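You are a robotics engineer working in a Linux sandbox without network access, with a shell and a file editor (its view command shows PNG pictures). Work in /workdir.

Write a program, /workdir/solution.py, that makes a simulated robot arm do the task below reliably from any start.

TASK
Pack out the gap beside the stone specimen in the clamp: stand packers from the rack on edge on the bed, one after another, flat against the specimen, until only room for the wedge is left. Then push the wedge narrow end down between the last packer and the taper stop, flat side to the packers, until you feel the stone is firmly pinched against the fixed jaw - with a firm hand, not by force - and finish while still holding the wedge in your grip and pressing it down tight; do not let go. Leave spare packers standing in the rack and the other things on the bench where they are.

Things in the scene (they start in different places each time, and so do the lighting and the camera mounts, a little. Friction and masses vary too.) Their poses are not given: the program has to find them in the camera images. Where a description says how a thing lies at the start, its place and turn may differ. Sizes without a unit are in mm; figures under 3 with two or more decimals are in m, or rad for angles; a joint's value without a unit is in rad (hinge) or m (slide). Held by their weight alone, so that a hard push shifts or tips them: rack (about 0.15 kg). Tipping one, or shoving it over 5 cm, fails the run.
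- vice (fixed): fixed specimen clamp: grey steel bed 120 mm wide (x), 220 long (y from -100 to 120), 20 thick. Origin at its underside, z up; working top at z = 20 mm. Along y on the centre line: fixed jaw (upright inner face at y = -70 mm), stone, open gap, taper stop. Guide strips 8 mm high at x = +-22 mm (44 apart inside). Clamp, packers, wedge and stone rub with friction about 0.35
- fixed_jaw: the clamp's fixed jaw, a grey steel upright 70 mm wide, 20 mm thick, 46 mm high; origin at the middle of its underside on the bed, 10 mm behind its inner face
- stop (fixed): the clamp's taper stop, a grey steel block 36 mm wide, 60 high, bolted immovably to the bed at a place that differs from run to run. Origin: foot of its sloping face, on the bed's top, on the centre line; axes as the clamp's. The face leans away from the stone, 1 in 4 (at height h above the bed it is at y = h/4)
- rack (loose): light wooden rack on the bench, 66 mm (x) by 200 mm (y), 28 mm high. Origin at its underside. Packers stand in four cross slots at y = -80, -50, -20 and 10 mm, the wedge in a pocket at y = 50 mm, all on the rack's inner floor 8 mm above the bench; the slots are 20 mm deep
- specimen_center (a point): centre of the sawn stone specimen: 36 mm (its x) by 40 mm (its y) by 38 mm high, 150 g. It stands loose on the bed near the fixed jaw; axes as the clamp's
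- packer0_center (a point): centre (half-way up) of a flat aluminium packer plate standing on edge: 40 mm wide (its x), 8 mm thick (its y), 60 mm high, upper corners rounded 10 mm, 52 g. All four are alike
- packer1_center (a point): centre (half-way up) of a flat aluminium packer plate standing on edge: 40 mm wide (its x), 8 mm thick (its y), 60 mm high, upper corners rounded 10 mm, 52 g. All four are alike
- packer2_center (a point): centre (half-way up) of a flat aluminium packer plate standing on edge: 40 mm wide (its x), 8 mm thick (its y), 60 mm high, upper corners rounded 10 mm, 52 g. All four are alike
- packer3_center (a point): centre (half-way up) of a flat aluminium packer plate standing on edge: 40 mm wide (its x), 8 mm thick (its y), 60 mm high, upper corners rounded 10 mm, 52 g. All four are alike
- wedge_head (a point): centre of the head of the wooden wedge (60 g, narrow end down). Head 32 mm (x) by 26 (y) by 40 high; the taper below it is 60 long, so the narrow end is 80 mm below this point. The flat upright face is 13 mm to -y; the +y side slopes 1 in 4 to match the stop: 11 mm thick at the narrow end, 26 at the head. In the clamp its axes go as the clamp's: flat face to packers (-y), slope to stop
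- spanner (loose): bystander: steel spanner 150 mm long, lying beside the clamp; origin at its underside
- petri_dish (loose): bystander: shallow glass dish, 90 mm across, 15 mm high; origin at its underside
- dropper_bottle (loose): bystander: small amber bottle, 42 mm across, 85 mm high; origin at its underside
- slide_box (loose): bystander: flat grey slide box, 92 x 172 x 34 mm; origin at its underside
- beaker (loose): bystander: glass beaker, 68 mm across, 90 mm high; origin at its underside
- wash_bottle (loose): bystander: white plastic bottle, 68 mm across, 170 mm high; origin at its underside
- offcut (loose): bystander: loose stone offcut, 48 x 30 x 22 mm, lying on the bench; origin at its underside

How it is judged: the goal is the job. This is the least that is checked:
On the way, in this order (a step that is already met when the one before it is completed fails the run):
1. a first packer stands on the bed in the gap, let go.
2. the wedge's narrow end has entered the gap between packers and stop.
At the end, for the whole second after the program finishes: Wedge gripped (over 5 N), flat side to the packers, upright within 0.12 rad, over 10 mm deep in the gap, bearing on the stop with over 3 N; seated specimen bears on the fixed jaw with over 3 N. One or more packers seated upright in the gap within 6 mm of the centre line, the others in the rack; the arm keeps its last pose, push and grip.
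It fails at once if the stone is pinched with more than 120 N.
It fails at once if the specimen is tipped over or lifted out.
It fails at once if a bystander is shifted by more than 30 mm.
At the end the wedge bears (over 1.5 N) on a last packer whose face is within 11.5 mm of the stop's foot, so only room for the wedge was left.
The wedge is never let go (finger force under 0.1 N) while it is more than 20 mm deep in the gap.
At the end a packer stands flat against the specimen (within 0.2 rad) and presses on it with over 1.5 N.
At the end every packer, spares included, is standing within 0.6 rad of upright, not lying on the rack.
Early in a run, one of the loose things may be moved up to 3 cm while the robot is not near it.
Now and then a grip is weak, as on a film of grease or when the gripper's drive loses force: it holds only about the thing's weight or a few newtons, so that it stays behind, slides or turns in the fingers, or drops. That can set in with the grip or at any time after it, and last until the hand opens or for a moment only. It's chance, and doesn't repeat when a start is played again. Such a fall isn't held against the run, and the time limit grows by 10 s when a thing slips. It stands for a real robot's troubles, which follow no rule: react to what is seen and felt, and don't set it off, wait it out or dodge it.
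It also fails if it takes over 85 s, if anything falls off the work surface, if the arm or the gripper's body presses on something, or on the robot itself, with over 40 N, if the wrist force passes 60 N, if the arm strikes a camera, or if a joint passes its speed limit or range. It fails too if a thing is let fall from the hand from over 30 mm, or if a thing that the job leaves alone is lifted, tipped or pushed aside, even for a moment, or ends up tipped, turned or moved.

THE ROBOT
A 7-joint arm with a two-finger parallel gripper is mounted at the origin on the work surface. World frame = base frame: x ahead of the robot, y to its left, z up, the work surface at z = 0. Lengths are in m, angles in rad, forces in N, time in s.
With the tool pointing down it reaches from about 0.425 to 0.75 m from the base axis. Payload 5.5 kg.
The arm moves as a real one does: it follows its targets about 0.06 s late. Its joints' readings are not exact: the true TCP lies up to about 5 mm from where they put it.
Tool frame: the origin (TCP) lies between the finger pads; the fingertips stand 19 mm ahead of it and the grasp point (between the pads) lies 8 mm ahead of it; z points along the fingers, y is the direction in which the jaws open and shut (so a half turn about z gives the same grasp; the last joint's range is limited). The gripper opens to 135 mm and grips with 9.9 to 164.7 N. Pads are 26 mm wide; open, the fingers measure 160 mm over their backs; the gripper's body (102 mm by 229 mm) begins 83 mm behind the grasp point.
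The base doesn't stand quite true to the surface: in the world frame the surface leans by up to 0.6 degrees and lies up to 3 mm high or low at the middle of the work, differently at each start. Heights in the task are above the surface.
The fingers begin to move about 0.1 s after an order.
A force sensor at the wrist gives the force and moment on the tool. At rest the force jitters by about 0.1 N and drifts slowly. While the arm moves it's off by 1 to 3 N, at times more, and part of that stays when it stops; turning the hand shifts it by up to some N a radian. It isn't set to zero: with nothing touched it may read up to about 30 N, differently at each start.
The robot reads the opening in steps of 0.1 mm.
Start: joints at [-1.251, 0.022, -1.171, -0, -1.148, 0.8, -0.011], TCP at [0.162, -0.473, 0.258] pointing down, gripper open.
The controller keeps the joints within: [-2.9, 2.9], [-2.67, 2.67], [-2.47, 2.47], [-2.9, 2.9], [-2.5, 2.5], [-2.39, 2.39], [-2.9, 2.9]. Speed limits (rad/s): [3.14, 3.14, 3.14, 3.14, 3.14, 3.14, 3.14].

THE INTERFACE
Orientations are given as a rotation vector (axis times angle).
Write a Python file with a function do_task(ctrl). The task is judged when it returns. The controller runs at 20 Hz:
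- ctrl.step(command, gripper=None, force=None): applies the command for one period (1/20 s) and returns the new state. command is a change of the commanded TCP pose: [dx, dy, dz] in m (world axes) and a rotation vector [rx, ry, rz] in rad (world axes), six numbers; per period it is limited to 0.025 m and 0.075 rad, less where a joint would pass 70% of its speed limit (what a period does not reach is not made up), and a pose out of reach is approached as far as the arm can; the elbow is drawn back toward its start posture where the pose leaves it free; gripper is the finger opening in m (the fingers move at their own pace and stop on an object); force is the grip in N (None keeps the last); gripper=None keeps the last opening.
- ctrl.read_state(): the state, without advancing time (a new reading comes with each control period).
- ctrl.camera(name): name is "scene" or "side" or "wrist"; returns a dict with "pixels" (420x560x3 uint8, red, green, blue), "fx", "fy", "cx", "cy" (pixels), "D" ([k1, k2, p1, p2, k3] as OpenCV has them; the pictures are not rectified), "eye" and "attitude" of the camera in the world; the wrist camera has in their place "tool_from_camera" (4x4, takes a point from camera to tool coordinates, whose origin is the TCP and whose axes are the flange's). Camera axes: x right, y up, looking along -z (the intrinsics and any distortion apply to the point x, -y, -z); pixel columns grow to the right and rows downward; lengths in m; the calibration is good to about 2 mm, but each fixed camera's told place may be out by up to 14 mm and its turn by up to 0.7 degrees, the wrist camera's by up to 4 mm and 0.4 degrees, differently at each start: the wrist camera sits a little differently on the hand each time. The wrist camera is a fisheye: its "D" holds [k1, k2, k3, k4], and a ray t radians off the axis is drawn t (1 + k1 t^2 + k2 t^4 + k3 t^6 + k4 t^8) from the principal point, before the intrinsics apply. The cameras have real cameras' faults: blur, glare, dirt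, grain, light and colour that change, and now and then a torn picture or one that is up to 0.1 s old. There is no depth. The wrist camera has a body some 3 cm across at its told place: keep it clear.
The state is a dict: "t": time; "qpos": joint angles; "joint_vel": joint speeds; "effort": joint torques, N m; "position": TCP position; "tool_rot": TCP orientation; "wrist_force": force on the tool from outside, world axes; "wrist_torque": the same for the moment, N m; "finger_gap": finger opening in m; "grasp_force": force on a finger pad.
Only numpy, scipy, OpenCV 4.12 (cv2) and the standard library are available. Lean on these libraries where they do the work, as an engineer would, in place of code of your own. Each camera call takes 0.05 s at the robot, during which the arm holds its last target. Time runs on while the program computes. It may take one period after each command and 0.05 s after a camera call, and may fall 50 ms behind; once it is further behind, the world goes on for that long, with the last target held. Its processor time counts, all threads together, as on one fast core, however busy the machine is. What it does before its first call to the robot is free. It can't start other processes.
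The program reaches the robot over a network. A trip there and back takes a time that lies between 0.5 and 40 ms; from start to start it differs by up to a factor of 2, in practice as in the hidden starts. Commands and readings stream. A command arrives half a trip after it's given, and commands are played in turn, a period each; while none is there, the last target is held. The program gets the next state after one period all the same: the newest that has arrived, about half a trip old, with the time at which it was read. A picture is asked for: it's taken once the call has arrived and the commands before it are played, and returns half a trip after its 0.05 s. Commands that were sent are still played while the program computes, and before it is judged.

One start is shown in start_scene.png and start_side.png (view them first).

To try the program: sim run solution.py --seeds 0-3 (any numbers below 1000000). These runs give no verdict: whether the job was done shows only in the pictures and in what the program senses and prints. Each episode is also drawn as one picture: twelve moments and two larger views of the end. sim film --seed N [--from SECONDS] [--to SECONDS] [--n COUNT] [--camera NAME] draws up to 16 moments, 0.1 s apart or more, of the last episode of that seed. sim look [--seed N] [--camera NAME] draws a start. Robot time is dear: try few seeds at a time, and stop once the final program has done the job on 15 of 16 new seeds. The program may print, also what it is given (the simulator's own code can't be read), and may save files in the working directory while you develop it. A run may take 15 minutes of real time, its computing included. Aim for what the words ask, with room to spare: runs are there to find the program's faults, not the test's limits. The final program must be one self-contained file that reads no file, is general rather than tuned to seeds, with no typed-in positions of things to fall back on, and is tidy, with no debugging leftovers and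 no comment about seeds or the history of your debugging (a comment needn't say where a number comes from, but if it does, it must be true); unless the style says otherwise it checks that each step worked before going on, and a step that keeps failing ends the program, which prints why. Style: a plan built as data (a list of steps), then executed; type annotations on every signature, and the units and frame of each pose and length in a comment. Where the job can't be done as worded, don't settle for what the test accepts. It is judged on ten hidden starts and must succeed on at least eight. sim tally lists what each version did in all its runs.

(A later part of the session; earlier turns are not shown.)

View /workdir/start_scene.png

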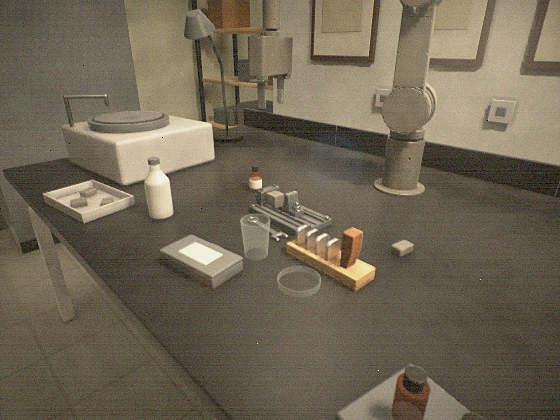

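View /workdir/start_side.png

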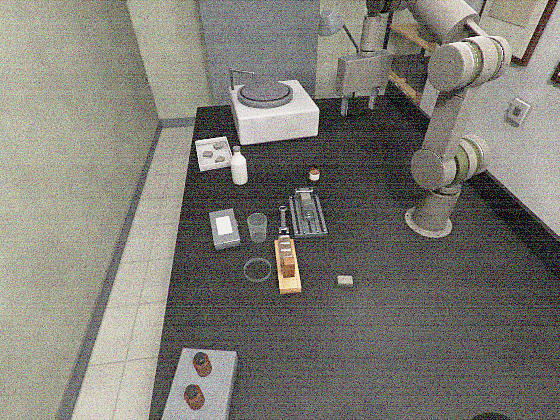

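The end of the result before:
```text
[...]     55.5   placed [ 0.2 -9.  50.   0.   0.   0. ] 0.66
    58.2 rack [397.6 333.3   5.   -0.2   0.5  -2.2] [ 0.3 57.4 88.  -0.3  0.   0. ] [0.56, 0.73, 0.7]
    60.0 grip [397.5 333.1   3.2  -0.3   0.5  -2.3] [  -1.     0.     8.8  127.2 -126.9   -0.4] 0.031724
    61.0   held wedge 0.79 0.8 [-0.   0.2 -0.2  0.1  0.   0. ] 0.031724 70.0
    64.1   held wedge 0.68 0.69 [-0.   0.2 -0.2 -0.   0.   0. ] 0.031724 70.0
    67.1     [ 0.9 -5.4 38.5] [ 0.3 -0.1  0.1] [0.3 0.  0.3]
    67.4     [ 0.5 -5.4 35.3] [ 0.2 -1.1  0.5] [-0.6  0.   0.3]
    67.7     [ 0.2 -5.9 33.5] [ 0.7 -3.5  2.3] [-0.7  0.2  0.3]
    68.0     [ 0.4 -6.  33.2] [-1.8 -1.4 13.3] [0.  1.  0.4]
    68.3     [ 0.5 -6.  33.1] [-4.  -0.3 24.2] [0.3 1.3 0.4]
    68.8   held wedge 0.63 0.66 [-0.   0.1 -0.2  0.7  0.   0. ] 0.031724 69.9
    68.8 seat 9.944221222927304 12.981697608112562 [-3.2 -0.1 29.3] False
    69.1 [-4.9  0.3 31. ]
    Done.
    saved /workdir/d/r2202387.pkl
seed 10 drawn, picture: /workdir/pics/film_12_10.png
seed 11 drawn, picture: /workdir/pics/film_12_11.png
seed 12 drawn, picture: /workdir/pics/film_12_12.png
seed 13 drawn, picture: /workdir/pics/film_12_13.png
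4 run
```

```bash
cd /workdir; cat > off.py <<'E'
from vis import *
from dbg import *
import pickle,time
np.set_printoptions(suppress=True,linewidth=200,precision=2)
def six(M): return np.r_[M[:3,3]*1e3,np.degrees(turn_of(M))]
def load(f):
    rec,log=pickle.load(open(f,'rb'))
    mount=Body(rec[2][2]['tool_from_camera'].copy())
    V=[View(c,pose(s['position'],s['tool_rot']),s['finger_gap'],mount) for n,s,c in rec]
    clamp=Body(sight_clamp(V[1]),None,clamp_edges(),[solid(JAW)])
    fit([V[1]],[clamp],{clamp:(5,5,2,.1,.1,3)},[5,3])
    fit(V[2:5],[clamp],{clamp:(5,5,3,.5,.5,3),mount:(3,3,3,.3,.3,.3)},[10,6,4])
    fit(V[2:5],[clamp],{clamp:(2,2,2,.5,.5,1),mount:(2,2,2,.25,.25,.25),**{v.hand:(0.2, 0.2, 0.2, 0.03, 0.03, 0.03) for v in V[2:5]}},[3,2])
    return V,np.array([s['t'] for n,s,c in rec]),clamp,mount,log
E
cat > t.py <<'E'
from off import *
ims=[]
for f,tt,show in [('d/r2201152.pkl',[18.3,24.2],[]),('d/r2202120.pkl',[18.5,24.6],[]),('d/r2202462.pkl',[24.3,30.3],[14.9,15.8,32.5,33.7]),('d/r2202139.pkl',[17.6,24.4],[24.4]),('d/r2202387.pkl',[19.7,25.7],[46.1,49.1,55.5])]:
    V,T,clamp,mount,log=load(f);C=clamp.local
    print(f,six(C))
    for i in [2,3,4]+[np.abs(T-t).argmin() for t in tt]:
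        clamp.local=C;fit([V[i]],[clamp],{clamp:(5,5,5,.1,.1,3)},[4,2,2]);print('   ',i,six(np.linalg.inv(C)@clamp.local))
    for t in show: ims.append(cv2.resize(cv2.convertScaleAbs(V[np.abs(T-t).argmin()].pixels[:350,150:400,::-1],alpha=1.2),None,fx=1.7,fy=1.7,interpolation=cv2.INTER_CUBIC))
grid(ims,4,'pics/z.png')
E
python3 t.py
```

View /workdir/pics/z.png

```text
d/r2201152.pkl [ 540.82 -210.32   -5.51    0.63    0.03   -9.03]
    2 [-0.   -0.01  0.02  0.06  0.01 -0.  ]
    3 [ 0.16  0.02 -0.48 -0.04 -0.09 -0.01]
    4 [-0.07  0.03  0.85  0.04  0.07 -0.  ]
    8 [ 0.14 -0.03  0.72  0.01  0.07 -0.03]
    9 [-0.1  -0.06  1.1   0.    0.07 -0.03]
d/r2202120.pkl [ 597.39 -175.12   -2.44    0.03    0.39  -14.18]
    2 [-0.01 -0.   -0.03  0.05  0.04  0.  ]
    3 [ 0.14  0.08 -0.48 -0.04 -0.11 -0.08]
    4 [-0.02 -0.07  0.48 -0.06  0.05  0.03]
    8 [-0.05 -0.7   1.06  0.04  0.04  0.03]
    9 [-0.22 -0.82  0.68 -0.03  0.05  0.  ]
d/r2202462.pkl [ 588.29 -265.66   -5.53   -0.19   -0.44  -19.16]
    2 [-0.    0.    0.03  0.08  0.   -0.01]
    3 [ 0.2   0.03 -0.6  -0.03 -0.1   0.01]
    4 [-0.01 -0.05  0.52 -0.04  0.04 -0.01]
    12 [-0.15 -0.17  1.08  0.01  0.05 -0.02]
    13 [-0.14 -0.25  0.83 -0.05  0.06 -0.04]
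d/r2202139.pkl [ 412.68 -121.38    2.14   -0.37   -0.45  -13.23]
    2 [-0.02  0.01 -0.05  0.05  0.03 -0.02]
    3 [ 0.16  0.04 -0.48 -0.03 -0.1  -0.03]
    4 [-0.02 -0.    0.46  0.    0.05  0.01]
    8 [-0.14  0.14  0.64 -0.02  0.05  0.05]
    9 [-0.05 -0.6   0.8  -0.03  0.06  0.02]
d/r2202387.pkl [ 605.51 -184.67   -1.11    0.03    0.23   -9.87]
    2 [-0.01 -0.01  0.09  0.08  0.03  0.01]
    3 [ 0.18  0.16 -0.48 -0.04 -0.11 -0.03]
    4 [-0.03 -0.06  0.35 -0.04  0.06 -0.01]
    8 [ 0.08 -0.3   1.07  0.    0.07  0.04]
    9 [-0.   -0.29  0.38 -0.06  0.07 -0.03]
```

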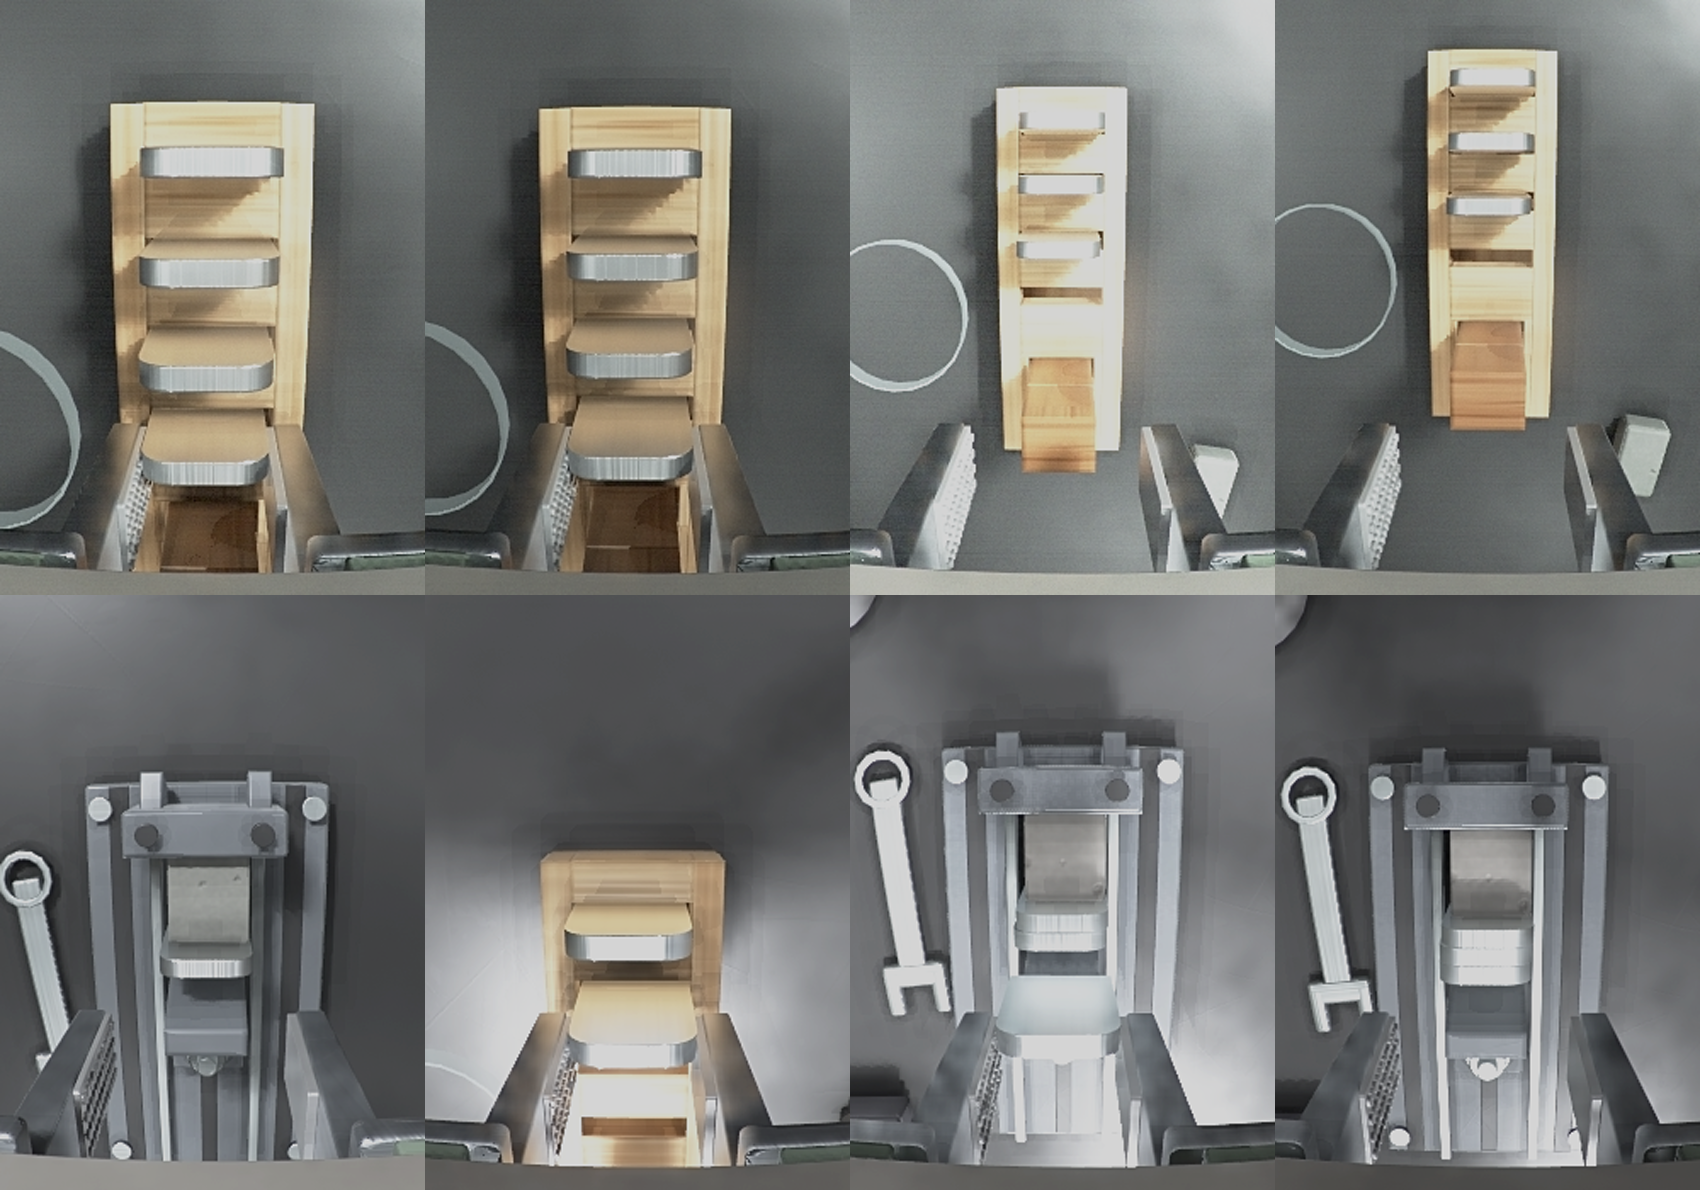

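```bash
cd /workdir; python3 - <<'E'
s=open('job.py').read()
a=s.index("    def move(self, goal"); b=s.index("    def fingers(")
s=s[:a]+'''    def move(self, *goals: Array, speed: float = 0.45, acceleration: float = 1.5) -> None:
        """Move through free space by way of `goals`, rounding the corners; m/s and m/s^2 at most."""
        legs, start, begin, unloaded = [], self.target, 0.0, self.force()
        origin = start
        for goal in goals:
            span, turn = goal[:3, 3] - start[:3, 3], turn_of(goal @ np.linalg.inv(start))
            length, angle = np.linalg.norm(span), np.linalg.norm(turn)
            cruise = max(length / speed, angle / TURN_RATE, np.sqrt(length / acceleration), PERIOD)
            ramp = min(cruise, max(length / cruise / acceleration, angle / cruise / TURN_ACCELERATION, PERIOD))
            if legs:
                begin -= min(ramp, legs[-1][-1])
            legs.append((span, turn, begin, cruise, ramp))
            start, begin = goal, begin + cruise + ramp
        for now in np.arange(1, np.ceil(begin / PERIOD) + 1) * PERIOD:
            via = origin
            for span, turn, since, cruise, ramp in legs:    # each leg: speed up, cruise, slow down
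                share = np.maximum(now - since - np.array([0, ramp, cruise, cruise + ramp]), 0) ** 2 \\
                    @ (1, -1, -1, 1) / (2 * cruise * ramp)
                place = via[:3, 3] + span * share
                via = pose(rotvec=turn * share) @ via
                via[:3, 3] = place
            self.step(via)
            if np.linalg.norm(self.force() - unloaded) > BUMP_FORCE:
                self.step(self.hand())
                raise Failed("the hand bumped into something")

    def feel(self, legs: Sequence[tuple[Array, float]], limit: float, unloaded: Array) -> bool:
        """Shift to each goal's position at its speed (m/s); True if stopped by a force that opposes
        the move with more than `limit` (N) over the reading `unloaded`."""
        shifts, start = [], self.target[:3, 3]
        for goal, speed in legs:
            span, start = goal[:3, 3] - start, goal[:3, 3]
            count = max(1, int(np.ceil(np.linalg.norm(span) / speed / PERIOD)))
            shifts += count * [span / count]
        way = start - self.target[:3, 3]
        way /= max(np.linalg.norm(way), 1e-9)
        for shift in shifts + 2 * [np.zeros(3)]:            # the arm follows two periods late
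            self.step(shifted(self.target, shift))
            if (unloaded - self.force()) @ way > limit:
                lead = (self.target[:3, 3] - self.hand()[:3, 3]) @ way
                self.step(shifted(self.target, -way * max(lead, 0)))
                return True
        return False

'''+s[b:]
s=s.replace("BUMP_FORCE = 22.0      # N at the wrist that ends a free move\n","""TURN_RATE = 1.4        # rad/s
TURN_ACCELERATION = 5  # rad/s^2
BUMP_FORCE = 22.0      # N at the wrist that ends a free move
""")
s=s.replace('''class Arm:''','''def raised(frame: Array, height: float) -> Array:
    """The world pose moved up by `height` mm."""
    return shifted(frame, np.array([0, 0, height * MM]))


class Arm:''')
a=s.index("# ------------------------------------------------------------------ the job")
s=s[:a]
open('arm.py','w').write(s)
E
cat > job.py <<'E'
# ------------------------------------------------------------------ the job
SURVEY = (570, 40, 390)     # TCP high over the middle of the arm's reach, mm, world
BED = 20                    # mm, top of the bed in the clamp's frame
SEATED_FACE = -30           # mm, clamp y of the stone's free face once it bears on the jaw
THICKNESS = 8               # mm, of a packer
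WEDGE_TIP = 11              # mm, thickness of the wedge's narrow end
SLOPE = 0.25                # of the stop and the wedge
LEAST_ROOM = 2.5            # mm left at the stop's foot, so that the wedge reaches below the stone's top
OPENING = 58 * MM           # m, fingers clear of a packer on both sides
TRAVEL_HEIGHT = 150         # mm, TCP above the bench when the hand is empty
CARRY_HEIGHT = 108          # mm, lower end of a carried thing above the bench
PUSH = (18.0, 38.0)         # N down on the wedge, least and most; the pinch is about the same
HARDEST_GRIP = 160.0        # N
CLEAR = 0.45                # least edge support of a thing that counts as seen
SLIPPED = 2.5 * MM          # m a thing must move in the fingers to count as slipped


@dataclass(eq=False)
class Part:
    """A thing the robot carries. Lengths are in mm in the thing's own frame."""
    name: str
    body: Body
    width: float                    # between the pads
    foot: Sequence[float]           # lower edge of its flat face, the one that goes towards the stone
    grip_at: Sequence[float]        # TCP when gripped
    grip_force: float               # N
    play: Sequence[float]           # spread of its pose in the rack: mm and degrees
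    rack_edges: Array
    free_edges: Array
    in_rack: Array                  # pose in the rack's frame where it was last seen standing, m


def new_packer(slot: float, rack: Body) -> Part:
    """The packer in the slot at rack y = `slot` mm. The grip is set back so that the pads do not
    reach past the face that goes against the stack."""
    edges, home = packer_edges(True), pose((0, slot * MM, 38 * MM))
    return Part("packer", Body(home, rack, edges, [solid(PACKER)]), 40, (0, -4, -30), (0, 10, 16), 40,
                (1, 1, 0, 0, 0, 0), edges, packer_edges(False), home)


def new_wedge(rack: Body) -> Part:
    """Its narrow end stands in the middle of the pocket, which puts the head 7.5 mm further on."""
    edges, home = outline(WEDGE, RED, True, 3), pose((0, 57.5 * MM, 88 * MM))
    return Part("wedge", Body(home, rack, edges, [solid(WEDGE)]), 32, (0, -13, -80), (0, 0, 7), 70,
                (1, 1.5, 0, 0.5, 0, 0), edges, held_wedge_edges(), home)


class Job:
    """What is known of the scene, and the actions the plan is made of. Each action checks its own
    outcome, raises Failed if that is not what it should be, and can be run again afterwards."""

    def __init__(self, arm: Arm) -> None:
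        self.arm = arm
        self.clamp = Body(np.eye(4), None, clamp_edges(), [solid(JAW)])
        self.stone = Body(np.eye(4), self.clamp, outline(STONE, GREY, True, 4), [solid(STONE)])
        self.stop = Body(np.eye(4), self.clamp,
                         np.vstack([outline(piece, GREY, False, 4, True) for piece in (STOP_BLOCK, STOP_HEEL)]),
                         [solid(STOP_BLOCK), solid(STOP_HEEL)])
        self.rack = Body(np.eye(4), None, outline(RACK, WOOD, True, 5), [solid(RACK)])
        # Taken from the wedge's side first, which keeps the set-back pads clear of the next packer.
        self.packers = [new_packer(slot, self.rack) for slot in (10, -20, -50, -80)]
        self.wedge = new_wedge(self.rack)
        self.in_hand = Body(np.eye(4))      # parent of whatever is gripped; follows the hand
        self.face = float(SEATED_FACE)      # mm, clamp y of the face the next thing goes against
        self.rack_level_known = False       # whether the rack's height has been checked by touch
        self.unloaded = np.zeros(3)         # N, world: wrist reading with the wedge hanging free

    # ---- what is known
    def children(self, parent: Body) -> list[Part]:
        return [part for part in (*self.packers, self.wedge) if part.body.parent is parent]

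    def clamp_bodies(self) -> list[Body]:
        return [self.clamp, self.stone, self.stop] + [part.body for part in self.children(self.clamp)]

    def rack_bodies(self) -> list[Body]:
        return [self.rack] + [part.body for part in self.children(self.rack)]

    def stop_foot(self) -> float:
        """mm, clamp y."""
        return self.stop.local[1, 3] / MM

    def packers_needed(self) -> int:
        return int((self.stop_foot() - SEATED_FACE - LEAST_ROOM) // THICKNESS)

    def hand_for(self, part: Part, foot: Sequence[float], base: Body) -> Array:
        """World TCP pose that holds the part upright with its foot at `foot` (mm, frame of `base`)."""
        return base.local @ pose(np.subtract(foot, part.foot) * MM) @ np.linalg.inv(part.body.local)

    def foot_of(self, part: Part, base: Body) -> Array:
        """Where the held part's foot is now: mm, frame of `base`."""
        held = np.linalg.inv(base.local) @ self.arm.hand() @ part.body.local
        return apply(held, np.multiply(part.foot, MM)) / MM

    def overhead(self) -> Array:
        """World TCP pose straight above the hand at which it, and what it holds, clears everything."""
        heights = [CARRY_HEIGHT + part.grip_at[2] - part.foot[2] for part in self.children(self.in_hand)]
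        return raised(self.arm.target, max(max(heights, default=TRAVEL_HEIGHT) - self.arm.target[2, 3] / MM, 0))

    def look(self) -> View:
        view = self.arm.look()
        self.in_hand.local = view.hand.local
        return view

    # ---- finding things
    def survey(self) -> None:
        """Find the clamp and the rack roughly."""
        self.arm.move(hand_over(np.eye(4), SURVEY, 2))
        view = self.look()
        self.clamp.local, self.rack.local = sight_clamp(view), sight_rack(view)
        fit([view], [self.clamp], {self.clamp: (5, 5, 2, 0.1, 0.1, 3)}, (5, 3))
        fit([view], self.rack_bodies(), {self.rack: (8, 8, 2, 0.1, 0.1, 3)}, (8, 5, 3))
        dbg(self,'survey',six(self.clamp.local),six(self.rack.local),round(support([view], self.clamp, ()),2),round(support([view], self.rack, self.rack_bodies()),2))
        require(support([view], self.clamp, ()) > CLEAR, "the clamp is not to be seen")
        require(support([view], self.rack, self.rack_bodies()) > 0.25, "the rack is not to be seen")

    def measure_clamp(self) -> None:
        """Three pictures with the hand turned about one point give the clamp, the gap and also
        how the camera sits on the hand."""
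        views = []
        for quarter_turns in (1, 2, 3):
            self.arm.move(hand_over(self.clamp.local, (0, 0, 130), quarter_turns))
            views.append(self.look())
        mount, bodies = self.arm.mount, self.clamp_bodies()
        self.stone.local = pose((0, (SEATED_FACE - 20) * MM, (BED + 19) * MM))
        self.stop.local = pose((0, SEATED_FACE * MM, BED * MM))
        fit(views, [self.clamp], {self.clamp: (5, 5, 3, 0.5, 0.5, 3), mount: (3, 3, 3, 0.3, 0.3, 0.3)}, (10, 6, 4))
        sweep(views, self.stop, bodies, [pose((0, y * MM, 0)) for y in np.arange(8, 46, 0.7)])
        sweep(views, self.stone, bodies, [pose((0, y * MM, 0)) for y in np.arange(0, 12)])
        fit(views, bodies, {self.clamp: (2, 2, 2, 0.5, 0.5, 1), mount: (2, 2, 2, 0.25, 0.25, 0.25),
                            self.stop: (0, 2, 0, 0, 0, 0), self.stone: (2, 2, 0, 0, 0, 3),
                            **{view.hand: (0.2, 0.2, 0.2, 0.03, 0.03, 0.03) for view in views}}, (3, 2))
        fit(views[-1:], [self.clamp], {self.clamp: (0, 0, 2, 0, 0, 0)}, (2,))   # height, as the working view has it
        dbg(self,'clamp',six(self.clamp.local),'foot',round(self.stop_foot(),2),'stone',six(self.stone.local),'mount',mount.local[:3,3]*1e3,[round(support([v], self.clamp, bodies),2) for v in views],[round(support(views, b, bodies),2) for b in bodies])
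        require(min(support([view], self.clamp, bodies) for view in views) > CLEAR, "the clamp is not clear to see")
        require(support(views, self.stop, bodies) > CLEAR, "the stop is not clear to see")
        require(1 <= self.packers_needed() <= len(self.packers), "the gap cannot be packed with the packers at hand")
        self.face = max(self.stone.local[1, 3] / MM + 20, SEATED_FACE)

    def fit_rack(self, view: View, part: Part, reaches: Sequence[float]) -> bool:
        """Fit the rack and the part in it to the picture; True if both are then clear to see."""
        bodies, level = self.rack_bodies(), 0 if self.rack_level_known else 1
        fit([view], bodies, {self.rack: (4, 4, 3 * level, 0.2 * level, 0.2 * level, 2), part.body: part.play}, reaches)
        dbg(self,'rack',six(self.rack.local),six(part.body.local),[round(support([view], b, bodies),2) for b in bodies])
        return min(support([view], body, bodies) for body in {self.rack, part.body, self.wedge.body}) > CLEAR

    def find_in_rack(self, part: Part) -> None:
        """Look at the rack afresh, since it may have been moved, and at the part standing in it."""
        self.arm.step(gripper=OPENING)
        self.arm.move(self.overhead(), hand_over(self.rack.local, (0, 40, 175)))
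        believed = self.rack.local
        for _ in range(3):                                  # a picture may be torn or washed out
            view = self.look()
            self.rack.local, part.body.local = believed, part.in_rack
            if self.fit_rack(view, part, (7, 4, 2)):
                return
            self.rack.local, part.body.local = raised(sight_rack(view), believed[2, 3] / MM), part.in_rack
            if self.fit_rack(view, part, (8, 4, 2)):
                return
        self.rack.local, part.body.local = believed, part.in_rack
        raise Failed(f"the {part.name} is not to be seen in the rack")

    # ---- gripping
    def gripped(self, part: Part) -> bool:
        state = self.arm.state
        return abs(state["finger_gap"] / MM - part.width) < 2 and state["grasp_force"] > 0.1

    def slipped(self, part: Part, may_turn: bool = True) -> bool:
        """Look at the held part; if it has moved in the fingers, find where it hangs now."""
        body, before = part.body, part.body.local
        bodies = [body, self.rack, *self.clamp_bodies()]
        pivot = pose((0, 0, part.grip_at[2] * MM))
        ends = np.array([part.foot, part.grip_at]) * MM
        for _ in range(2):                                  # a second picture rules out a torn one
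            views = [self.look()]
            body.local = before
            expected = support(views, body, bodies)
            if expected < 0.5:
                sweep(views, body, bodies,
                      [pose((0, 0, z * MM)) @ pivot @ pose(rotvec=(turn, 0, 0)) @ np.linalg.inv(pivot)
                       for z in np.arange(-24, 13, 1.2) for turn in np.arange(-4, 5) * 0.04 if may_turn or turn == 0])
            fit(views, [body], {body: (0.3, 0.5, 1, 1.5 * may_turn, 0, 0)}, (3, 2))
            moved = np.linalg.norm(apply(body.local, ends) - apply(before, ends), axis=1).max()
            dbg(self,'  held',part.name,round(expected,2),round(support(views, body, bodies),2),six(np.linalg.inv(before)@body.local),self.arm.state['finger_gap'],round(self.arm.state['grasp_force'],1))
            if moved < SLIPPED or support(views, body, bodies) < expected + 0.12:
                body.local = before
                return False
        return True

    def let_go(self, part: Part, base: Body, local: Array) -> None:
        """Open the hand; the part is then at `local` (m) in the frame of `base`."""
        self.arm.fingers(OPENING, part.grip_force)
        part.body.parent, part.body.local = base, local
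        part.body.edges = part.rack_edges if base is self.rack else part.free_edges

    def take(self, part: Part) -> None:
        """Grip the part in the rack, lift it a little and see that it comes along."""
        arm, body = self.arm, part.body
        self.find_in_rack(part)
        grip = hand_over(self.rack.local @ pose(body.local[:3, 3]), part.grip_at)
        arm.move(raised(grip, 60), grip, speed=0.25)
        arm.fingers(10 * MM, part.grip_force)
        view = self.look()
        require(self.gripped(part), f"the fingers did not close on the {part.name}")
        believed = self.rack.local, body.local
        if not self.fit_rack(view, part, (4, 2)):
            self.rack.local, body.local = believed
        part.in_rack = body.local
        body.local, body.parent = np.linalg.inv(view.hand.local) @ body.world(), self.in_hand
        body.local[1, 3] = 0                                # the jaws centre it
        if part is self.wedge:
            body.edges = part.free_edges
        arm.move(raised(grip, 13), speed=0.06)
        if self.slipped(part, may_turn=False) or not self.gripped(part):
            arm.move(grip, speed=0.04)
            self.let_go(part, self.rack, part.in_rack)
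            raise Failed(f"the {part.name} slipped as it was lifted")
        body.edges = part.free_edges

    def take_packer(self) -> None:
        if not self.children(self.in_hand):
            spares = [part for part in self.children(self.rack) if part is not self.wedge]
            require(bool(spares), "no packer is left in the rack")
            self.take(spares[0])

    def take_wedge(self) -> None:
        if not self.children(self.in_hand):
            require(self.wedge.body.parent is self.rack, "the wedge was dropped outside the rack")
            self.take(self.wedge)

    def require_held(self, part: Part) -> None:
        if not self.gripped(part):
            part.body.parent = None
            raise Failed(f"the {part.name} fell out of the hand")

    def put_back(self, part: Part) -> None:
        """Return the held part to its place in the rack, to be gripped afresh."""
        arm, rack = self.arm, self.rack
        x, y, floor = apply(part.in_rack, np.multiply(part.foot, MM)) / MM
        arm.move(self.overhead(), self.hand_for(part, (x, y, CARRY_HEIGHT), rack),
                 self.hand_for(part, (x, y, floor + 45), rack), acceleration=1.0)
        for _ in range(2):
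            self.slipped(part)
            self.require_held(part)
            arm.move(self.hand_for(part, (x, y, floor + 27), rack))
            arm.feel([(self.hand_for(part, (x, y, floor), rack), 0.025)], 4, arm.rest())
            self.slipped(part)
            if self.foot_of(part, rack)[2] < floor + 8:
                return self.let_go(part, rack, part.in_rack)
            arm.move(raised(arm.target, 20))
        raise Failed(f"the {part.name} will not go back into the rack")

    # ---- packing
    def in_gap(self, part: Part, thickness: float, height: float, aside: float = 0.0) -> Array:
        """World TCP pose that holds the part's foot, `thickness` mm thick, `height` mm above the bed and
        `aside` mm off the centre line, clear of both the stack and the stop."""
        slack = self.stop_foot() + SLOPE * height - self.face - thickness
        return self.hand_for(part, (aside, self.face + min(slack / 2, 1.5 + height / 25), BED + height), self.clamp)

    def lower_packer(self, part: Part) -> float:
        """Bring the held packer down between the guide strips to just above the bed.
        Returns the clamp x (mm) at which it went in."""
        arm = self.arm
        for aside in (0, 1.5, -1.5, 3, -3):
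            height = self.foot_of(part, self.clamp)[2] - BED
            legs = [(self.in_gap(part, THICKNESS, low, aside), speed)
                    for low, speed in ((68, 0.07), (12, 0.04), (3, 0.02)) if low < height]
            blocked = arm.feel(legs, 5, arm.rest())
            height = self.foot_of(part, self.clamp)[2] - BED
            dbg(self,'  down',blocked,self.foot_of(part,self.clamp))
            if not blocked or height < 6:                   # the strips would stop it at 8 mm
                return aside
            arm.move(raised(arm.target, 6))
            self.slipped(part)
            self.require_held(part)
            arm.move(self.in_gap(part, THICKNESS, max(self.foot_of(part, self.clamp)[2] - BED, 14), -aside or 1.5))
        raise Failed("the packer will not go down into the gap")

    def stand_packer(self) -> None:
        """Lower the held packer into the gap, press it against the stack, set it down and let go."""
        arm, (part,) = self.arm, self.children(self.in_hand)
        arm.move(self.overhead(), self.in_gap(part, THICKNESS, CARRY_HEIGHT - BED - 4))
        slipped = self.slipped(part)
        self.require_held(part)
        if slipped:
            print("The packer has slipped in the fingers; allowing for it.")
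            arm.move(self.in_gap(part, THICKNESS, 74))
        aside = self.lower_packer(part)
        seat = SEATED_FACE + THICKNESS * len(self.children(self.clamp))
        height = self.foot_of(part, self.clamp)[2]
        unloaded = arm.rest()
        met_stack = arm.feel([(self.hand_for(part, (aside, seat - 2.5, height), self.clamp), 0.007)], 3, unloaded)
        met_bed = arm.feel([(raised(arm.target, -7), 0.007)], 3, arm.rest())
        foot = self.foot_of(part, self.clamp)
        dbg(self,'  set',met_stack,met_bed,foot,seat,arm.force()-unloaded)
        if met_bed and not slipped and not self.rack_level_known:
            self.rack.local, self.rack_level_known = raised(self.rack.local, BED - foot[2]), True
        self.let_go(part, self.clamp, pose((0, (seat + THICKNESS / 2) * MM, (BED + 30) * MM)))
        self.face = seat + THICKNESS
        arm.move(self.overhead())
        views, bodies = [self.look()], self.clamp_bodies()
        fit(views, bodies, {views[0].hand: (0.5, 0.5, 0.5, 0.05, 0.05, 0.05), part.body: (1, 1, 0, 0, 0, 0)}, (3, 2))
        dbg(self,'  placed',six(part.body.local),round(support(views, part.body, bodies),2))

    # ---- wedging
    def enter_wedge(self) -> None:
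        """Bring the narrow end into the gap, flat side close to the packers."""
        arm, wedge = self.arm, self.wedge
        x, y, z = self.foot_of(wedge, self.clamp)
        if abs(x) < 5 and abs(y - self.face) < 6 and z < BED + 50:
            return
        arm.move(self.overhead(), self.in_gap(wedge, WEDGE_TIP, CARRY_HEIGHT - BED - 4))
        slipped = self.slipped(wedge)
        self.require_held(wedge)
        if slipped:
            self.put_back(wedge)
            raise Failed("the wedge slipped on the way")
        self.unloaded = arm.rest()
        legs = [(self.in_gap(wedge, WEDGE_TIP, 68), 0.07), (self.in_gap(wedge, WEDGE_TIP, 48), 0.035)]
        require(not arm.feel(legs, 5, self.unloaded), "the wedge will not enter the gap")

    def load(self) -> Array:
        """Force on the wedge: N, clamp axes."""
        return (self.arm.force() - self.unloaded) @ self.clamp.local[:3, :3]

    def push_wedge(self, lowest: float) -> bool:
        """Push down while yielding sideways, so that the wedge finds its own seat. True once the push is
        firm and steady; False if the hand gets as low as for a narrow end `lowest` mm above the bed."""
        arm, steady = self.arm, 0
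        for _ in range(round(8 / PERIOD)):
            across, along, up = self.load()
            sink = np.interp(up, (3, 9, PUSH[0] + 1, PUSH[0] + 3, PUSH[1] - 3, PUSH[1]),
                             (0.4, 0.15, 0.04, 0, 0, -0.1))                        # mm per period
            slide = SLOPE * sink if along < -1.5 else 0                            # it rides down the stop's face
            give = np.clip((0.015 * across, 0.02 * along - slide, -sink), -0.4, 0.4)
            arm.step(shifted(arm.target, self.clamp.local[:3, :3] @ give * MM))
            steady = steady + 1 if PUSH[0] < up < PUSH[1] and abs(along) < 4 else 0
            dbg(self,'   ',self.foot_of(self.wedge,self.clamp),self.load()) if _%8==0 else 0
            if steady >= 8 or self.foot_of(self.wedge, self.clamp)[2] < BED + lowest:
                break
        return steady >= 8

    def press_wedge(self) -> None:
        """Drive the wedge home by feel. If it slides in the fingers, draw it out for a fresh grip."""
        arm, wedge = self.arm, self.wedge
        seat = (WEDGE_TIP - (self.stop_foot() - self.face)) / SLOPE               # mm above the bed
        if self.foot_of(wedge, self.clamp)[2] > BED + seat + 7:
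            arm.feel([(self.hand_for(wedge, (0, self.face + 0.5, BED + seat + 6), self.clamp), 0.03)], 3, self.unloaded)
        firm = self.push_wedge(max(seat - 8, -4))
        slipped = self.slipped(wedge)
        self.require_held(wedge)
        height, push = self.foot_of(wedge, self.clamp)[2] - BED, self.load()[2]
        dbg(self,'seat',seat,height,self.load(),firm,slipped)
        if firm and push > PUSH[0] - 3 and 0.5 < height < 45 and abs(height - seat) < 10:
            print(f"The wedge is {60 - height:.0f} mm deep and held down with {push:.0f} N.")
            return
        arm.step(force=HARDEST_GRIP)
        arm.move(raised(arm.target, 12), speed=0.04)
        require(not self.slipped(wedge), "the wedge slides in the fingers and will not come out")
        if slipped:
            self.put_back(wedge)
            raise Failed("the wedge slid in the fingers")
        arm.move(self.overhead())
        raise Failed(f"the wedge did not seat: {push:.0f} N at {height:.0f} mm above the bed")


def six(M): return np.r_[M[:3,3]*1e3,np.degrees(turn_of(M))].round(1)
def dbg(job,*a):
    np.set_printoptions(suppress=True,linewidth=200,precision=1)
    print(f"{job.arm.state['t']:.1f}",*a)


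# ------------------------------------------------------------------ the plan
TRIES = 3


@dataclass(frozen=True)
class Step:
    name: str
    action: Callable[[], None]
    back: int = 0       # how many steps to go back before trying again


def execute(plan: Sequence[Step]) -> bool:
    """Run the steps in turn; False, with the reason printed, if one keeps failing."""
    failures, index = [0] * len(plan), 0
    while index < len(plan):
        step = plan[index]
        try:
            step.action()
            index += 1
        except Failed as reason:
            failures[index] += 1
            if failures[index] >= TRIES:
                print(f"Giving up at '{step.name}': {reason}.")
                return False
            print(f"'{step.name}': {reason}; trying again.")
            index -= step.back
    return True


def work_plan(job: Job) -> list[Step]:
    plan = []
    for number in range(1, job.packers_needed() + 1):
        plan += [Step(f"take packer {number}", job.take_packer),
                 Step(f"stand packer {number} in the gap", job.stand_packer, back=1)]
    return plan + [Step("take the wedge", job.take_wedge),
                   Step("enter the wedge", job.enter_wedge, back=1),
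                   Step("press the wedge tight", job.press_wedge, back=2)]


def do_task(ctrl: Any) -> None:
    job = Job(Arm(ctrl))
    looking = [Step("survey the bench", job.survey), Step("measure the clamp", job.measure_clamp, back=1)]
    if execute(looking) and execute(work_plan(job)):
        print("Done.")
E
cat vis.py arm.py job.py rec.py > dev.py; sim run dev.py --seeds 13-16
```

```text
seed 13: ran (63.62 s, 0.87 s of it while the program computed)
  peaks (forces smoothed over 0.04 s; joint_speed as a share of its limit): {'wrist_N': 27.11, 'joint_speed': 0.45}
  printed:
    2.2 survey [ 604.2 -182.2   -0.7   -0.     0.    -9.9] [396.9 336.8   2.    0.    0.1  -2.4] 0.81 0.66
    8.3 clamp [ 605.6 -184.7   -0.6    0.2    0.4   -9.9] foot 2.48 stone [ -1.9 -48.4  39.    0.    0.   -0.3] mount [  94.1    4.9 -175.7] [0.84, 0.82, 0.8] [0.82, 0.57, 0.63]
    10.7 rack [397.6 333.5   4.2  -0.    0.3  -2.4] [ 0.3  9.5 38.   0.   0.   0. ] [0.55, 0.61, 0.67, 0.68, 0.73, 0.68]
    12.0 rack [397.6 333.2   2.5  -0.3   0.1  -2.5] [ 0.3  9.6 38.   0.   0.   0. ] [0.77, 0.56, 0.65, 0.7, 0.67, 0.71]
    12.9   held packer 0.25 0.25 [-0.1  0.4  0.9  0.   0.  -0. ] 0.039449 40.0
    15.4   held packer 0.63 0.63 [-0.   0.1 -0.2  0.   0.   0. ] 0.039449 40.0
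    17.9   down False [  0.1 -27.   23.4]
    19.9   set True True [  1.5 -30.1  20.1] -30 [-0.6 14.6  6.6]
    21.4   placed [  0.9 -24.5  50.    0.    0.    0. ] 0.75
    23.8 rack [397.9 333.    2.4  -0.3   0.1  -2.5] [  0.3 -20.   38.    0.    0.    0. ] [0.52, 0.6, 0.7, 0.73, 0.68]
    25.1 rack [397.1 333.    2.4  -0.3   0.1  -2.2] [  0.7 -20.5  38.    0.    0.    0. ] [0.77, 0.59, 0.67, 0.72, 0.0]
    26.0   held packer 0.09 0.56 [-0.2  0.  -5.7  0.   0.  -0. ] 0.039449 40.0
    26.2   held packer 0.09 0.54 [-0.2  0.  -5.6  0.   0.  -0. ] 0.039449 40.0
    'take packer 2': the packer slipped as it was lifted; trying again.
    28.4 rack [397.9 332.7   2.4  -0.3   0.1  -2.6] [  0.8 -19.6  38.    0.    0.    0. ] [0.56, 0.64, 0.7, 0.74, 0.67]
    29.8 rack [397.5 332.9   2.4  -0.3   0.1  -2.4] [  0.5 -20.   38.    0.    0.    0. ] [0.75, 0.58, 0.63, 0.68, 0.0]
    30.7   held packer 0.54 0.54 [-0.1 -0.2 -0.2 -0.   0.   0. ] 0.039449 40.0
    33.1   held packer 0.59 0.59 [-0.1 -0.2 -0.4  0.   0.  -0. ] 0.039449 40.0
    35.6   down False [  0.1 -20.6  23.4]
    36.9   set True True [  0.4 -21.6  20.1] -22 [0.6 4.  9.7]
    38.5   placed [  0. -17.  50.   0.   0.   0.] 0.6
    40.9 rack [398.  332.7   2.4  -0.3   0.1  -2.6] [ -0.7 -50.1  38.    0.    0.    0. ] [0.66, 0.72, 0.73, 0.69]
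    42.3 rack [397.4 332.9   2.4  -0.3   0.1  -2.2] [ -0.7 -50.3  38.    0.    0.    0. ] [0.72, 0.56, 0.65, 0.0]
    43.2   held packer 0.5 0.5 [-0.1 -0.1 -0.1 -0.   0.   0. ] 0.039552 40.0
    45.6   held packer 0.76 0.76 [-0.1  0.1 -0.5 -0.   0.   0. ] 0.039552 40.0
    48.1   down False [  0.1 -12.6  23.4]
    49.6   set True True [  1.6 -13.9  20.3] -14 [ 1.  10.9  9.4]
    51.2   placed [ 0.7 -9.1 50.   0.   0.   0. ] 0.57
    53.6 rack [397.7 332.7   2.4  -0.3   0.1  -2.3] [ 0.7 58.8 88.  -0.3  0.   0. ] [0.66, 0.74, 0.71]
    54.8 rack [397.6 332.8   2.4  -0.3   0.1  -2.3] [ 0.3 58.5 88.  -0.4  0.   0. ] [0.65, 0.68, 0.63]
    55.7   held wedge 0.75 0.75 [0.  0.1 0.1 0.  0.  0. ] 0.031724 70.0
    58.3   held wedge 0.64 0.65 [-0.  -0.  -0.1  0.1  0.   0. ] 0.031724 70.0
    60.7     [ 0.8 -5.5 38.4] [-0.2  1.3 -0.2]
    61.1     [ 0.4 -5.5 34.8] [ 0.2  0.5 -0.4]
    61.5     [ 0.6 -5.6 31.9] [-2.6 -2.8 14.2]
    61.9     [ 0.7 -5.7 31.8] [-3.5  1.5 23.7]
    62.3   held wedge 0.6 0.6 [-0.   0.  -0.1  0.6  0.   0. ] 0.031724 70.0
    62.3 seat 10.098309626190542 11.695084763666308 [-2.9  1.3 27.3] True False
    The wedge is 48 mm deep and held down with 27 N.
    Done.
    saved /workdir/d/r2204646.pkl
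seed 14: ran (88.92 s, 1.88 s of it while the program computed)
  peaks (forces smoothed over 0.04 s; joint_speed as a share of its limit): {'wrist_N': 23.43, 'joint_speed': 0.45}
  printed:
    2.1 survey [ 599.  -263.3    1.4   -0.    -0.    15.7] [538.7 199.7  -1.4  -0.    0.  -12.7] 0.79 0.61
    8.2 clamp [ 598.3 -261.1    0.6   -0.2   -0.    15.6] foot 1.08 stone [  1.4 -48.8  39.    0.    0.   -0.3] mount [  95.6    4.8 -177. ] [0.83, 0.77, 0.79] [0.8, 0.66, 0.64]
    10.7 rack [537.4 200.8  -0.1  -0.2   0.1 -12.7] [ 0.   9.6 38.   0.   0.   0. ] [0.66, 0.69, 0.67, 0.66, 0.65, 0.64]
    12.0 rack [537.6 201.1  -1.5  -0.2   0.  -12.8] [-0.5  9.2 38.   0.   0.   0. ] [0.59, 0.61, 0.68, 0.68, 0.54, 0.29]
    12.9   held packer 0.51 0.56 [-0.1 -0.5 -0.8  0.   0.  -0. ] 0.039449 40.0
    15.2   held packer 0.63 0.73 [-0.1 -0.4 -0.8  0.   0.   0. ] 0.039449 40.0
    17.7   down False [  0.1 -27.3  23.4]
    19.4   set True True [ -0.4 -29.8  21.2] -30 [-1.9  9.8  3.9]
    20.9   placed [ -0.6 -25.2  50.    0.    0.    0. ] 0.77
    23.0 rack [537.1 200.   -1.3  -0.2   0.1 -12.8] [ -0.6 -20.1  38.    0.    0.    0. ] [0.57, 0.68, 0.64, 0.59, 0.64]
    24.4 rack [537.1 200.1  -1.3  -0.2   0.1 -12.5] [ -1.3 -20.4  38.    0.    0.    0. ] [0.64, 0.65, 0.71, 0.68, 0.0]
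    25.3   held packer 0.56 0.57 [-0.1 -0.2 -0.1  0.   0.   0. ] 0.039449 40.0
    27.5   held packer 0.68 0.72 [-0.  -0.2 -0.5 -0.3  0.   0. ] 0.039449 40.0
    30.0   down False [ -0.  -20.6  23.4]
    31.8   set True True [ -1.1 -21.6  19.9] -22 [-5.4  9.9  9.8]
    33.2   placed [ -1.  -17.5  50.    0.    0.    0. ] 0.7
    35.4 rack [537.  199.   -1.3  -0.2   0.1 -12.8] [ -0.2 -50.4  38.    0.    0.    0. ] [0.56, 0.65, 0.61, 0.64]
    36.8 rack [536.6 199.3  -1.3  -0.2   0.1 -12.2] [ -0.5 -49.9  38.    0.    0.    0. ] [0.56, 0.63, 0.67, 0.0]
    37.7   held packer 0.56 0.58 [-0.1  0.1  0.8 -0.  -0.  -0. ] 0.039552 40.0
    39.9   held packer 0.57 0.58 [ 0.   0.1  0.3 -0.1 -0.   0. ] 0.039552 40.0
    42.3   down False [  0.  -12.5  23.4]
    44.2   set True True [ -0.7 -14.5  20.7] -14 [-4.1 12.3  4. ]
    45.6   placed [-0.6 -9.5 50.   0.   0.   0. ] 0.71
    47.8 rack [536.4 199.2  -1.3  -0.2   0.1 -12.8] [ 0.8 58.6 88.   0.   0.   0. ] [0.59, 0.57, 0.65]
    48.9 rack [536.5 199.2  -1.3  -0.2   0.1 -12.7] [ 1.5 58.2 88.  -0.3  0.   0. ] [0.61, 0.56, 0.6]
    49.8   held wedge 0.68 0.7 [-0.  -0.2 -0.4  0.   0.  -0. ] 0.031724 70.0
    52.2   held wedge 0.64 0.67 [ 0.  -0.5  0.2  0.   0.   0. ] 0.031724 70.0
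    54.4     [-0.1 -5.7 41.9] [ 0.1 -0.   0. ]
    54.8     [ 0.4 -5.2 39.4] [-0.1 -0.4 -0.5]
    55.2     [ 0.6 -5.4 35.9] [0.1 0.1 1.1]
    55.6     [ 0.4 -5.2 32.8] [0.8 0.3 1.3]
    56.0     [ 0.5 -5.2 29.6] [ 0.1 -0.1  1.2]
    56.4   held wedge 0.15 0.66 [ 0.  -0.4  9.2  1.1  0.  -0. ] 0.03193 8.7
    56.9   held wedge 0.18 0.69 [ 0.  -0.5  9.3  1.2  0.  -0. ] 0.03193 8.7
    56.9 seat 15.671781585310512 15.902340742122384 [-0.1 -0.1  0.8] False True
    57.9   held wedge 0.41 0.73 [ 0.  -0.   1.6  1.3  0.  -0. ] 0.03193 8.7
    60.8   held wedge 0.56 0.6 [ 0.   0.1  1.   0.8  0.  -0. ] 0.03193 8.7
    62.7   held wedge 0.69 0.69 [ 0.  -0.1  1.2  0.2  0.  -0. ] 0.03193 8.7
    'press the wedge tight': the wedge slid in the fingers; trying again.
    63.9 rack [535.7 198.6  -1.3  -0.2   0.1 -12.9] [ 1.6 59.2 88.  -0.4  0.   0. ] [0.55, 0.56, 0.66]
    65.1 rack [536.2 198.7  -1.3  -0.2   0.1 -12.7] [ 1.9 58.9 88.  -0.5  0.   0. ] [0.6, 0.57, 0.63]
    66.0   held wedge 0.68 0.69 [ 0.  -0.2  0.2  0.   0.   0. ] 0.03193 15.5
    68.4   held wedge 0.68 0.67 [ 0.  -0.3  0.6 -0.3 -0.   0. ] 0.03193 15.5
    70.6     [-0.  -5.6 41.9] [-0.   0.3  0.3]
    71.0     [-0.  -5.6 39.4] [ 0.  -0.6 -0. ]
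    71.4     [ 0.2 -5.8 36.1] [0.  0.1 2. ]
    71.8     [ 0.1 -5.7 32.8] [ 1.2 -0.   2.2]
    72.2     [ 0.1 -5.7 29.6] [0.4 0.  1.8]
    72.7   held wedge 0.12 0.69 [ 0.  -0.3  9.6  1.1 -0.   0. ] 0.031724 70.0
    73.1   held wedge 0.11 0.69 [ 0.  -0.3  9.6  1.1  0.   0. ] 0.031724 70.0
    73.1 seat 15.671781585310512 16.428737487256434 [-0.4 -0.1  4.1] False True
    73.9   held wedge 0.66 0.65 [ 0.  -0.4  1.   0.9 -0.   0. ] 0.031312 160.0
    76.4   held wedge 0.62 0.61 [ 0.  -0.1  0.2 -1.3 -0.  -0. ] 0.031312 160.0
    78.2   held wedge 0.68 0.68 [ 0.  -0.5  0.8  0.  -0.   0. ] 0.031312 160.0
    'press the wedge tight': the wedge slid in the fingers; trying again.
    79.6 rack [536.  197.8  -1.3  -0.2   0.1 -13. ] [ 1.9 60.  88.  -0.6  0.   0. ] [0.65, 0.66, 0.66]
    80.8 rack [536.2 198.   -1.3  -0.2   0.1 -12.9] [ 2.3 59.8 88.  -0.6  0.   0. ] [0.61, 0.61, 0.6]
    81.6   held wedge 0.65 0.66 [ 0.  -0.7  0.5  0.   0.   0. ] 0.031724 70.0
    84.0   held wedge 0.68 0.7 [ 0.  -0.3  0.  -0.7  0.   0. ] 0.031724 70.0
    86.1     [-0.4 -4.7 41.8] [-0.2  5.1  0.4]
    86.5     [-0.3 -4.7 38.7] [-1.3  3.6  6.8]
    86.9     [ 0.  -5.1 37.8] [-4.2  0.5 19.3]
    87.3     [ 0.2 -5.3 37.6] [-3.7 -1.  23.1]
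    87.5   held wedge 0.71 0.71 [ 0.  -0.5  0.7  0.9  0.   0. ] 0.031724 70.0
    87.5 seat 15.671781585310512 17.57046405936876 [-3.7 -1.  23.4] True False
    The wedge is 42 mm deep and held down with 23 N.
    Done.
    saved /workdir/d/r2205004.pkl
seed 15: ran (32.42 s, 1.12 s of it while the program computed)
  peaks (forces smoothed over 0.04 s; joint_speed as a share of its limit): {'wrist_N': 30.26, 'joint_speed': 0.45}
  printed:
    2.1 survey [ 493.6 -142.2   -1.7    0.    -0.   -18.7] [493.8 169.2   1.1  -0.   -0.1  14.8] 0.78 0.7
    8.4 clamp [ 491.6 -136.    -1.9    0.5    0.2  -18.5] foot -14.14 stone [ -0.4 -49.   39.    0.    0.   -0.6] mount [  91.9    8.9 -176.6] [0.81, 0.75, 0.77] [0.78, 0.51, 0.61]
    10.6 rack [491.5 174.7   3.6  -0.   -0.1  15. ] [ 1.1  9.2 38.   0.   0.   0. ] [0.49, 0.58, 0.5, 0.56, 0.34, 0.52]
    11.8 rack [491.5 175.    0.5  -0.1  -0.1  14.8] [ 1.3  9.  38.   0.   0.   0. ] [0.51, 0.5, 0.47, 0.49, 0.33, 0.65]
    12.8   held packer 0.43 0.43 [ 0.1 -0.3  0.6  0.   0.  -0. ] 0.039449 40.0
    14.6   held packer 0.6 0.61 [ 0.1  0.2 -0.1  0.5  0.  -0. ] 0.039449 40.0
    17.1   down False [  0.2 -27.5  23.5]
    18.8   set True True [  0.3 -30.2  20. ] -30 [-0.1  7.6 14.5]
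    20.4   placed [ -0.2 -25.3  50.    0.    0.    0. ] 0.74
    22.2 rack [491.9 174.9   0.5  -0.1  -0.1  14.7] [-0.3 58.9 88.  -0.3  0.   0. ] [0.45, 0.52, 0.52, 0.33, 0.45]
    22.2 rack [488.8 187.2   0.5   0.    0.   14.9] [-0.6 56.7 88.  -0.   0.   0. ] [0.32, -0.05, -0.02, 0.08, 0.21]
    22.7 rack [491.6 174.6   0.5  -0.1  -0.1  14.6] [ 0.3 58.4 88.  -0.1  0.   0. ] [0.6, 0.61, 0.58, 0.54, 0.69]
    23.9 rack [491.4 174.8   0.5  -0.1  -0.1  14.7] [ 0.8 58.2 88.   0.2  0.   0. ] [0.51, 0.58, 0.61, 0.35, 0.65]
    24.8   held wedge 0.51 0.54 [ 0.  -0.8  0.8  0.   0.  -0. ] 0.031724 69.9
    26.8   held wedge 0.54 0.67 [ 0.  -0.9  0.2  0.1  0.   0. ] 0.031724 69.9
    29.1     [  0.2 -21.4  38.9] [-0.1  3.   0.2]
    29.5     [  0.3 -21.4  36.4] [-0.   3.4  1.5]
    29.9     [  0.1 -21.4  32.8] [0.1 4.3 1.7]
    30.3     [  0.2 -21.4  31.7] [-3.2  4.3 21.2]
    30.7     [  0.2 -21.4  31.7] [-2.8 -2.1 27.3]
    31.1   held wedge 0.56 0.65 [ 0.  -0.7  0.6  1.  -0.  -0. ] 0.031724 70.0
    31.1 seat 12.540544966909657 11.702419699302805 [-2.3 -1.9 30.9] True False
    The wedge is 48 mm deep and held down with 31 N.
    Done.
    saved /workdir/d/r2204408.pkl
seed 16: ran (56.49 s, 0.82 s of it while the program computed)
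  peaks (forces smoothed over 0.04 s; joint_speed as a share of its limit): {'wrist_N': 26.42, 'joint_speed': 0.45}
  printed:
    2.1 survey [ 585.4 -254.4    2.6   -0.    -0.    -0.1] [632.7 196.1   2.4   0.    0.   12.8] 0.74 0.62
    8.6 clamp [ 582.4 -251.9    2.9   -0.2    0.2   -0.1] foot 2.32 stone [ -1.4 -48.9  39.    0.    0.    0.3] mount [  95.4    7.  -175.5] [0.75, 0.8, 0.79] [0.78, 0.47, 0.58]
    10.7 rack [629.2 197.4   3.6   0.    0.5  12.6] [-0.1  9.3 38.   0.   0.   0. ] [0.65, 0.69, 0.68, 0.67, 0.67, 0.65]
    12.0 rack [629.1 198.1   0.8   0.1   0.4  12.9] [ 0.1  9.1 38.   0.   0.   0. ] [0.45, 0.56, 0.66, 0.55, 0.49, 0.59]
    13.0   held packer 0.53 0.54 [-0.1  0.   0.2 -0.  -0.  -0. ] 0.039552 40.0
    15.2   held packer 0.73 0.73 [-0.2  0.1 -0.7 -0.2 -0.  -0. ] 0.039552 40.0
    17.7   down False [  0.  -27.6  23.4]
    19.5   set True True [ -1.1 -29.8  20.1] -30 [-2.2 12.5  6.9]
    20.9   placed [ -0.6 -25.1  50.    0.    0.    0. ] 0.77
    23.1 rack [629.  197.8   0.8   0.1   0.4  12.7] [  0.4 -20.   38.    0.    0.    0. ] [0.77, 0.68, 0.67, 0.71, 0.71]
    24.4 rack [628.8 198.    0.8   0.1   0.4  12.9] [  0.7 -20.5  38.    0.    0.    0. ] [0.6, 0.56, 0.62, 0.61, 0.0]
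    25.4   held packer 0.5 0.52 [-0.1 -0.2 -0.1 -0.  -0.  -0. ] 0.039449 40.0
    27.5   held packer 0.7 0.78 [ 0.  -0.5 -0.7 -0.6 -0.  -0. ] 0.039449 40.0
    30.0   down False [ -0.3 -21.1  23.4]
    31.2   set True True [ -0.6 -21.2  19.8] -22 [-1.   7.  10.1]
    32.7   placed [ -0.3 -17.4  50.    0.    0.    0. ] 0.76
    34.8 rack [629.8 197.8   0.8   0.1   0.4  13.1] [ -1.  -50.4  38.    0.    0.    0. ] [0.46, 0.68, 0.6, 0.67]
    36.2 rack [629.2 198.1   0.8   0.1   0.4  12.8] [ -0.1 -50.2  38.    0.    0.    0. ] [0.62, 0.58, 0.66, 0.0]
    37.2   held packer 0.52 0.54 [-0.1  0.2  0.7  0.  -0.   0. ] 0.039449 40.0
    39.3   held packer 0.76 0.77 [-0.1  0.   0.  -0.4 -0.   0. ] 0.039449 40.0
    41.7   down False [  0.1 -12.4  23.3]
    43.2   set True True [ -0.9 -13.9  21.1] -14 [-0.9 11.2  3.4]
    44.6   placed [-0.8 -9.5 50.   0.   0.   0. ] 0.77
    46.7 rack [629.5 196.6   0.8   0.1   0.4  12.8] [ 0.1 58.6 88.  -0.5  0.   0. ] [0.66, 0.7, 0.71]
    47.8 rack [629.4 196.8   0.8   0.1   0.4  12.7] [ 0.4 58.6 88.  -0.8  0.   0. ] [0.62, 0.71, 0.61]
    48.8   held wedge 0.62 0.62 [ 0.  -0.2  0.2 -0.  -0.  -0. ] 0.031724 70.0
    51.1   held wedge 0.66 0.65 [ 0.  -0.4  0.9 -0.2 -0.  -0. ] 0.031724 70.0
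    53.5     [-0.2 -5.8 37.1] [0.3 0.6 0.2]
    53.9     [-0.1 -5.8 34.6] [-0.9  0.8  0.6]
    54.2     [ 0.2 -6.  31.8] [-2.5 -2.8 12.2]
    54.6     [ 0.3 -6.1 31.7] [-2.5  1.7 20.4]
    55.2   held wedge 0.57 0.57 [ 0.  -0.4  0.4  1.  -0.  -0. ] 0.031724 70.0
    55.2 seat 10.729496174231471 11.56163430368153 [-2.6  1.4 26.9] True False
    The wedge is 48 mm deep and held down with 27 N.
    Done.
    saved /workdir/d/r2204607.pkl
seed 13 drawn, picture: /workdir/pics/film_16_13.png
seed 14 drawn, picture: /workdir/pics/film_16_14.png
seed 15 drawn, picture: /workdir/pics/film_16_15.png
seed 16 drawn, picture: /workdir/pics/film_16_16.png
4 run
```

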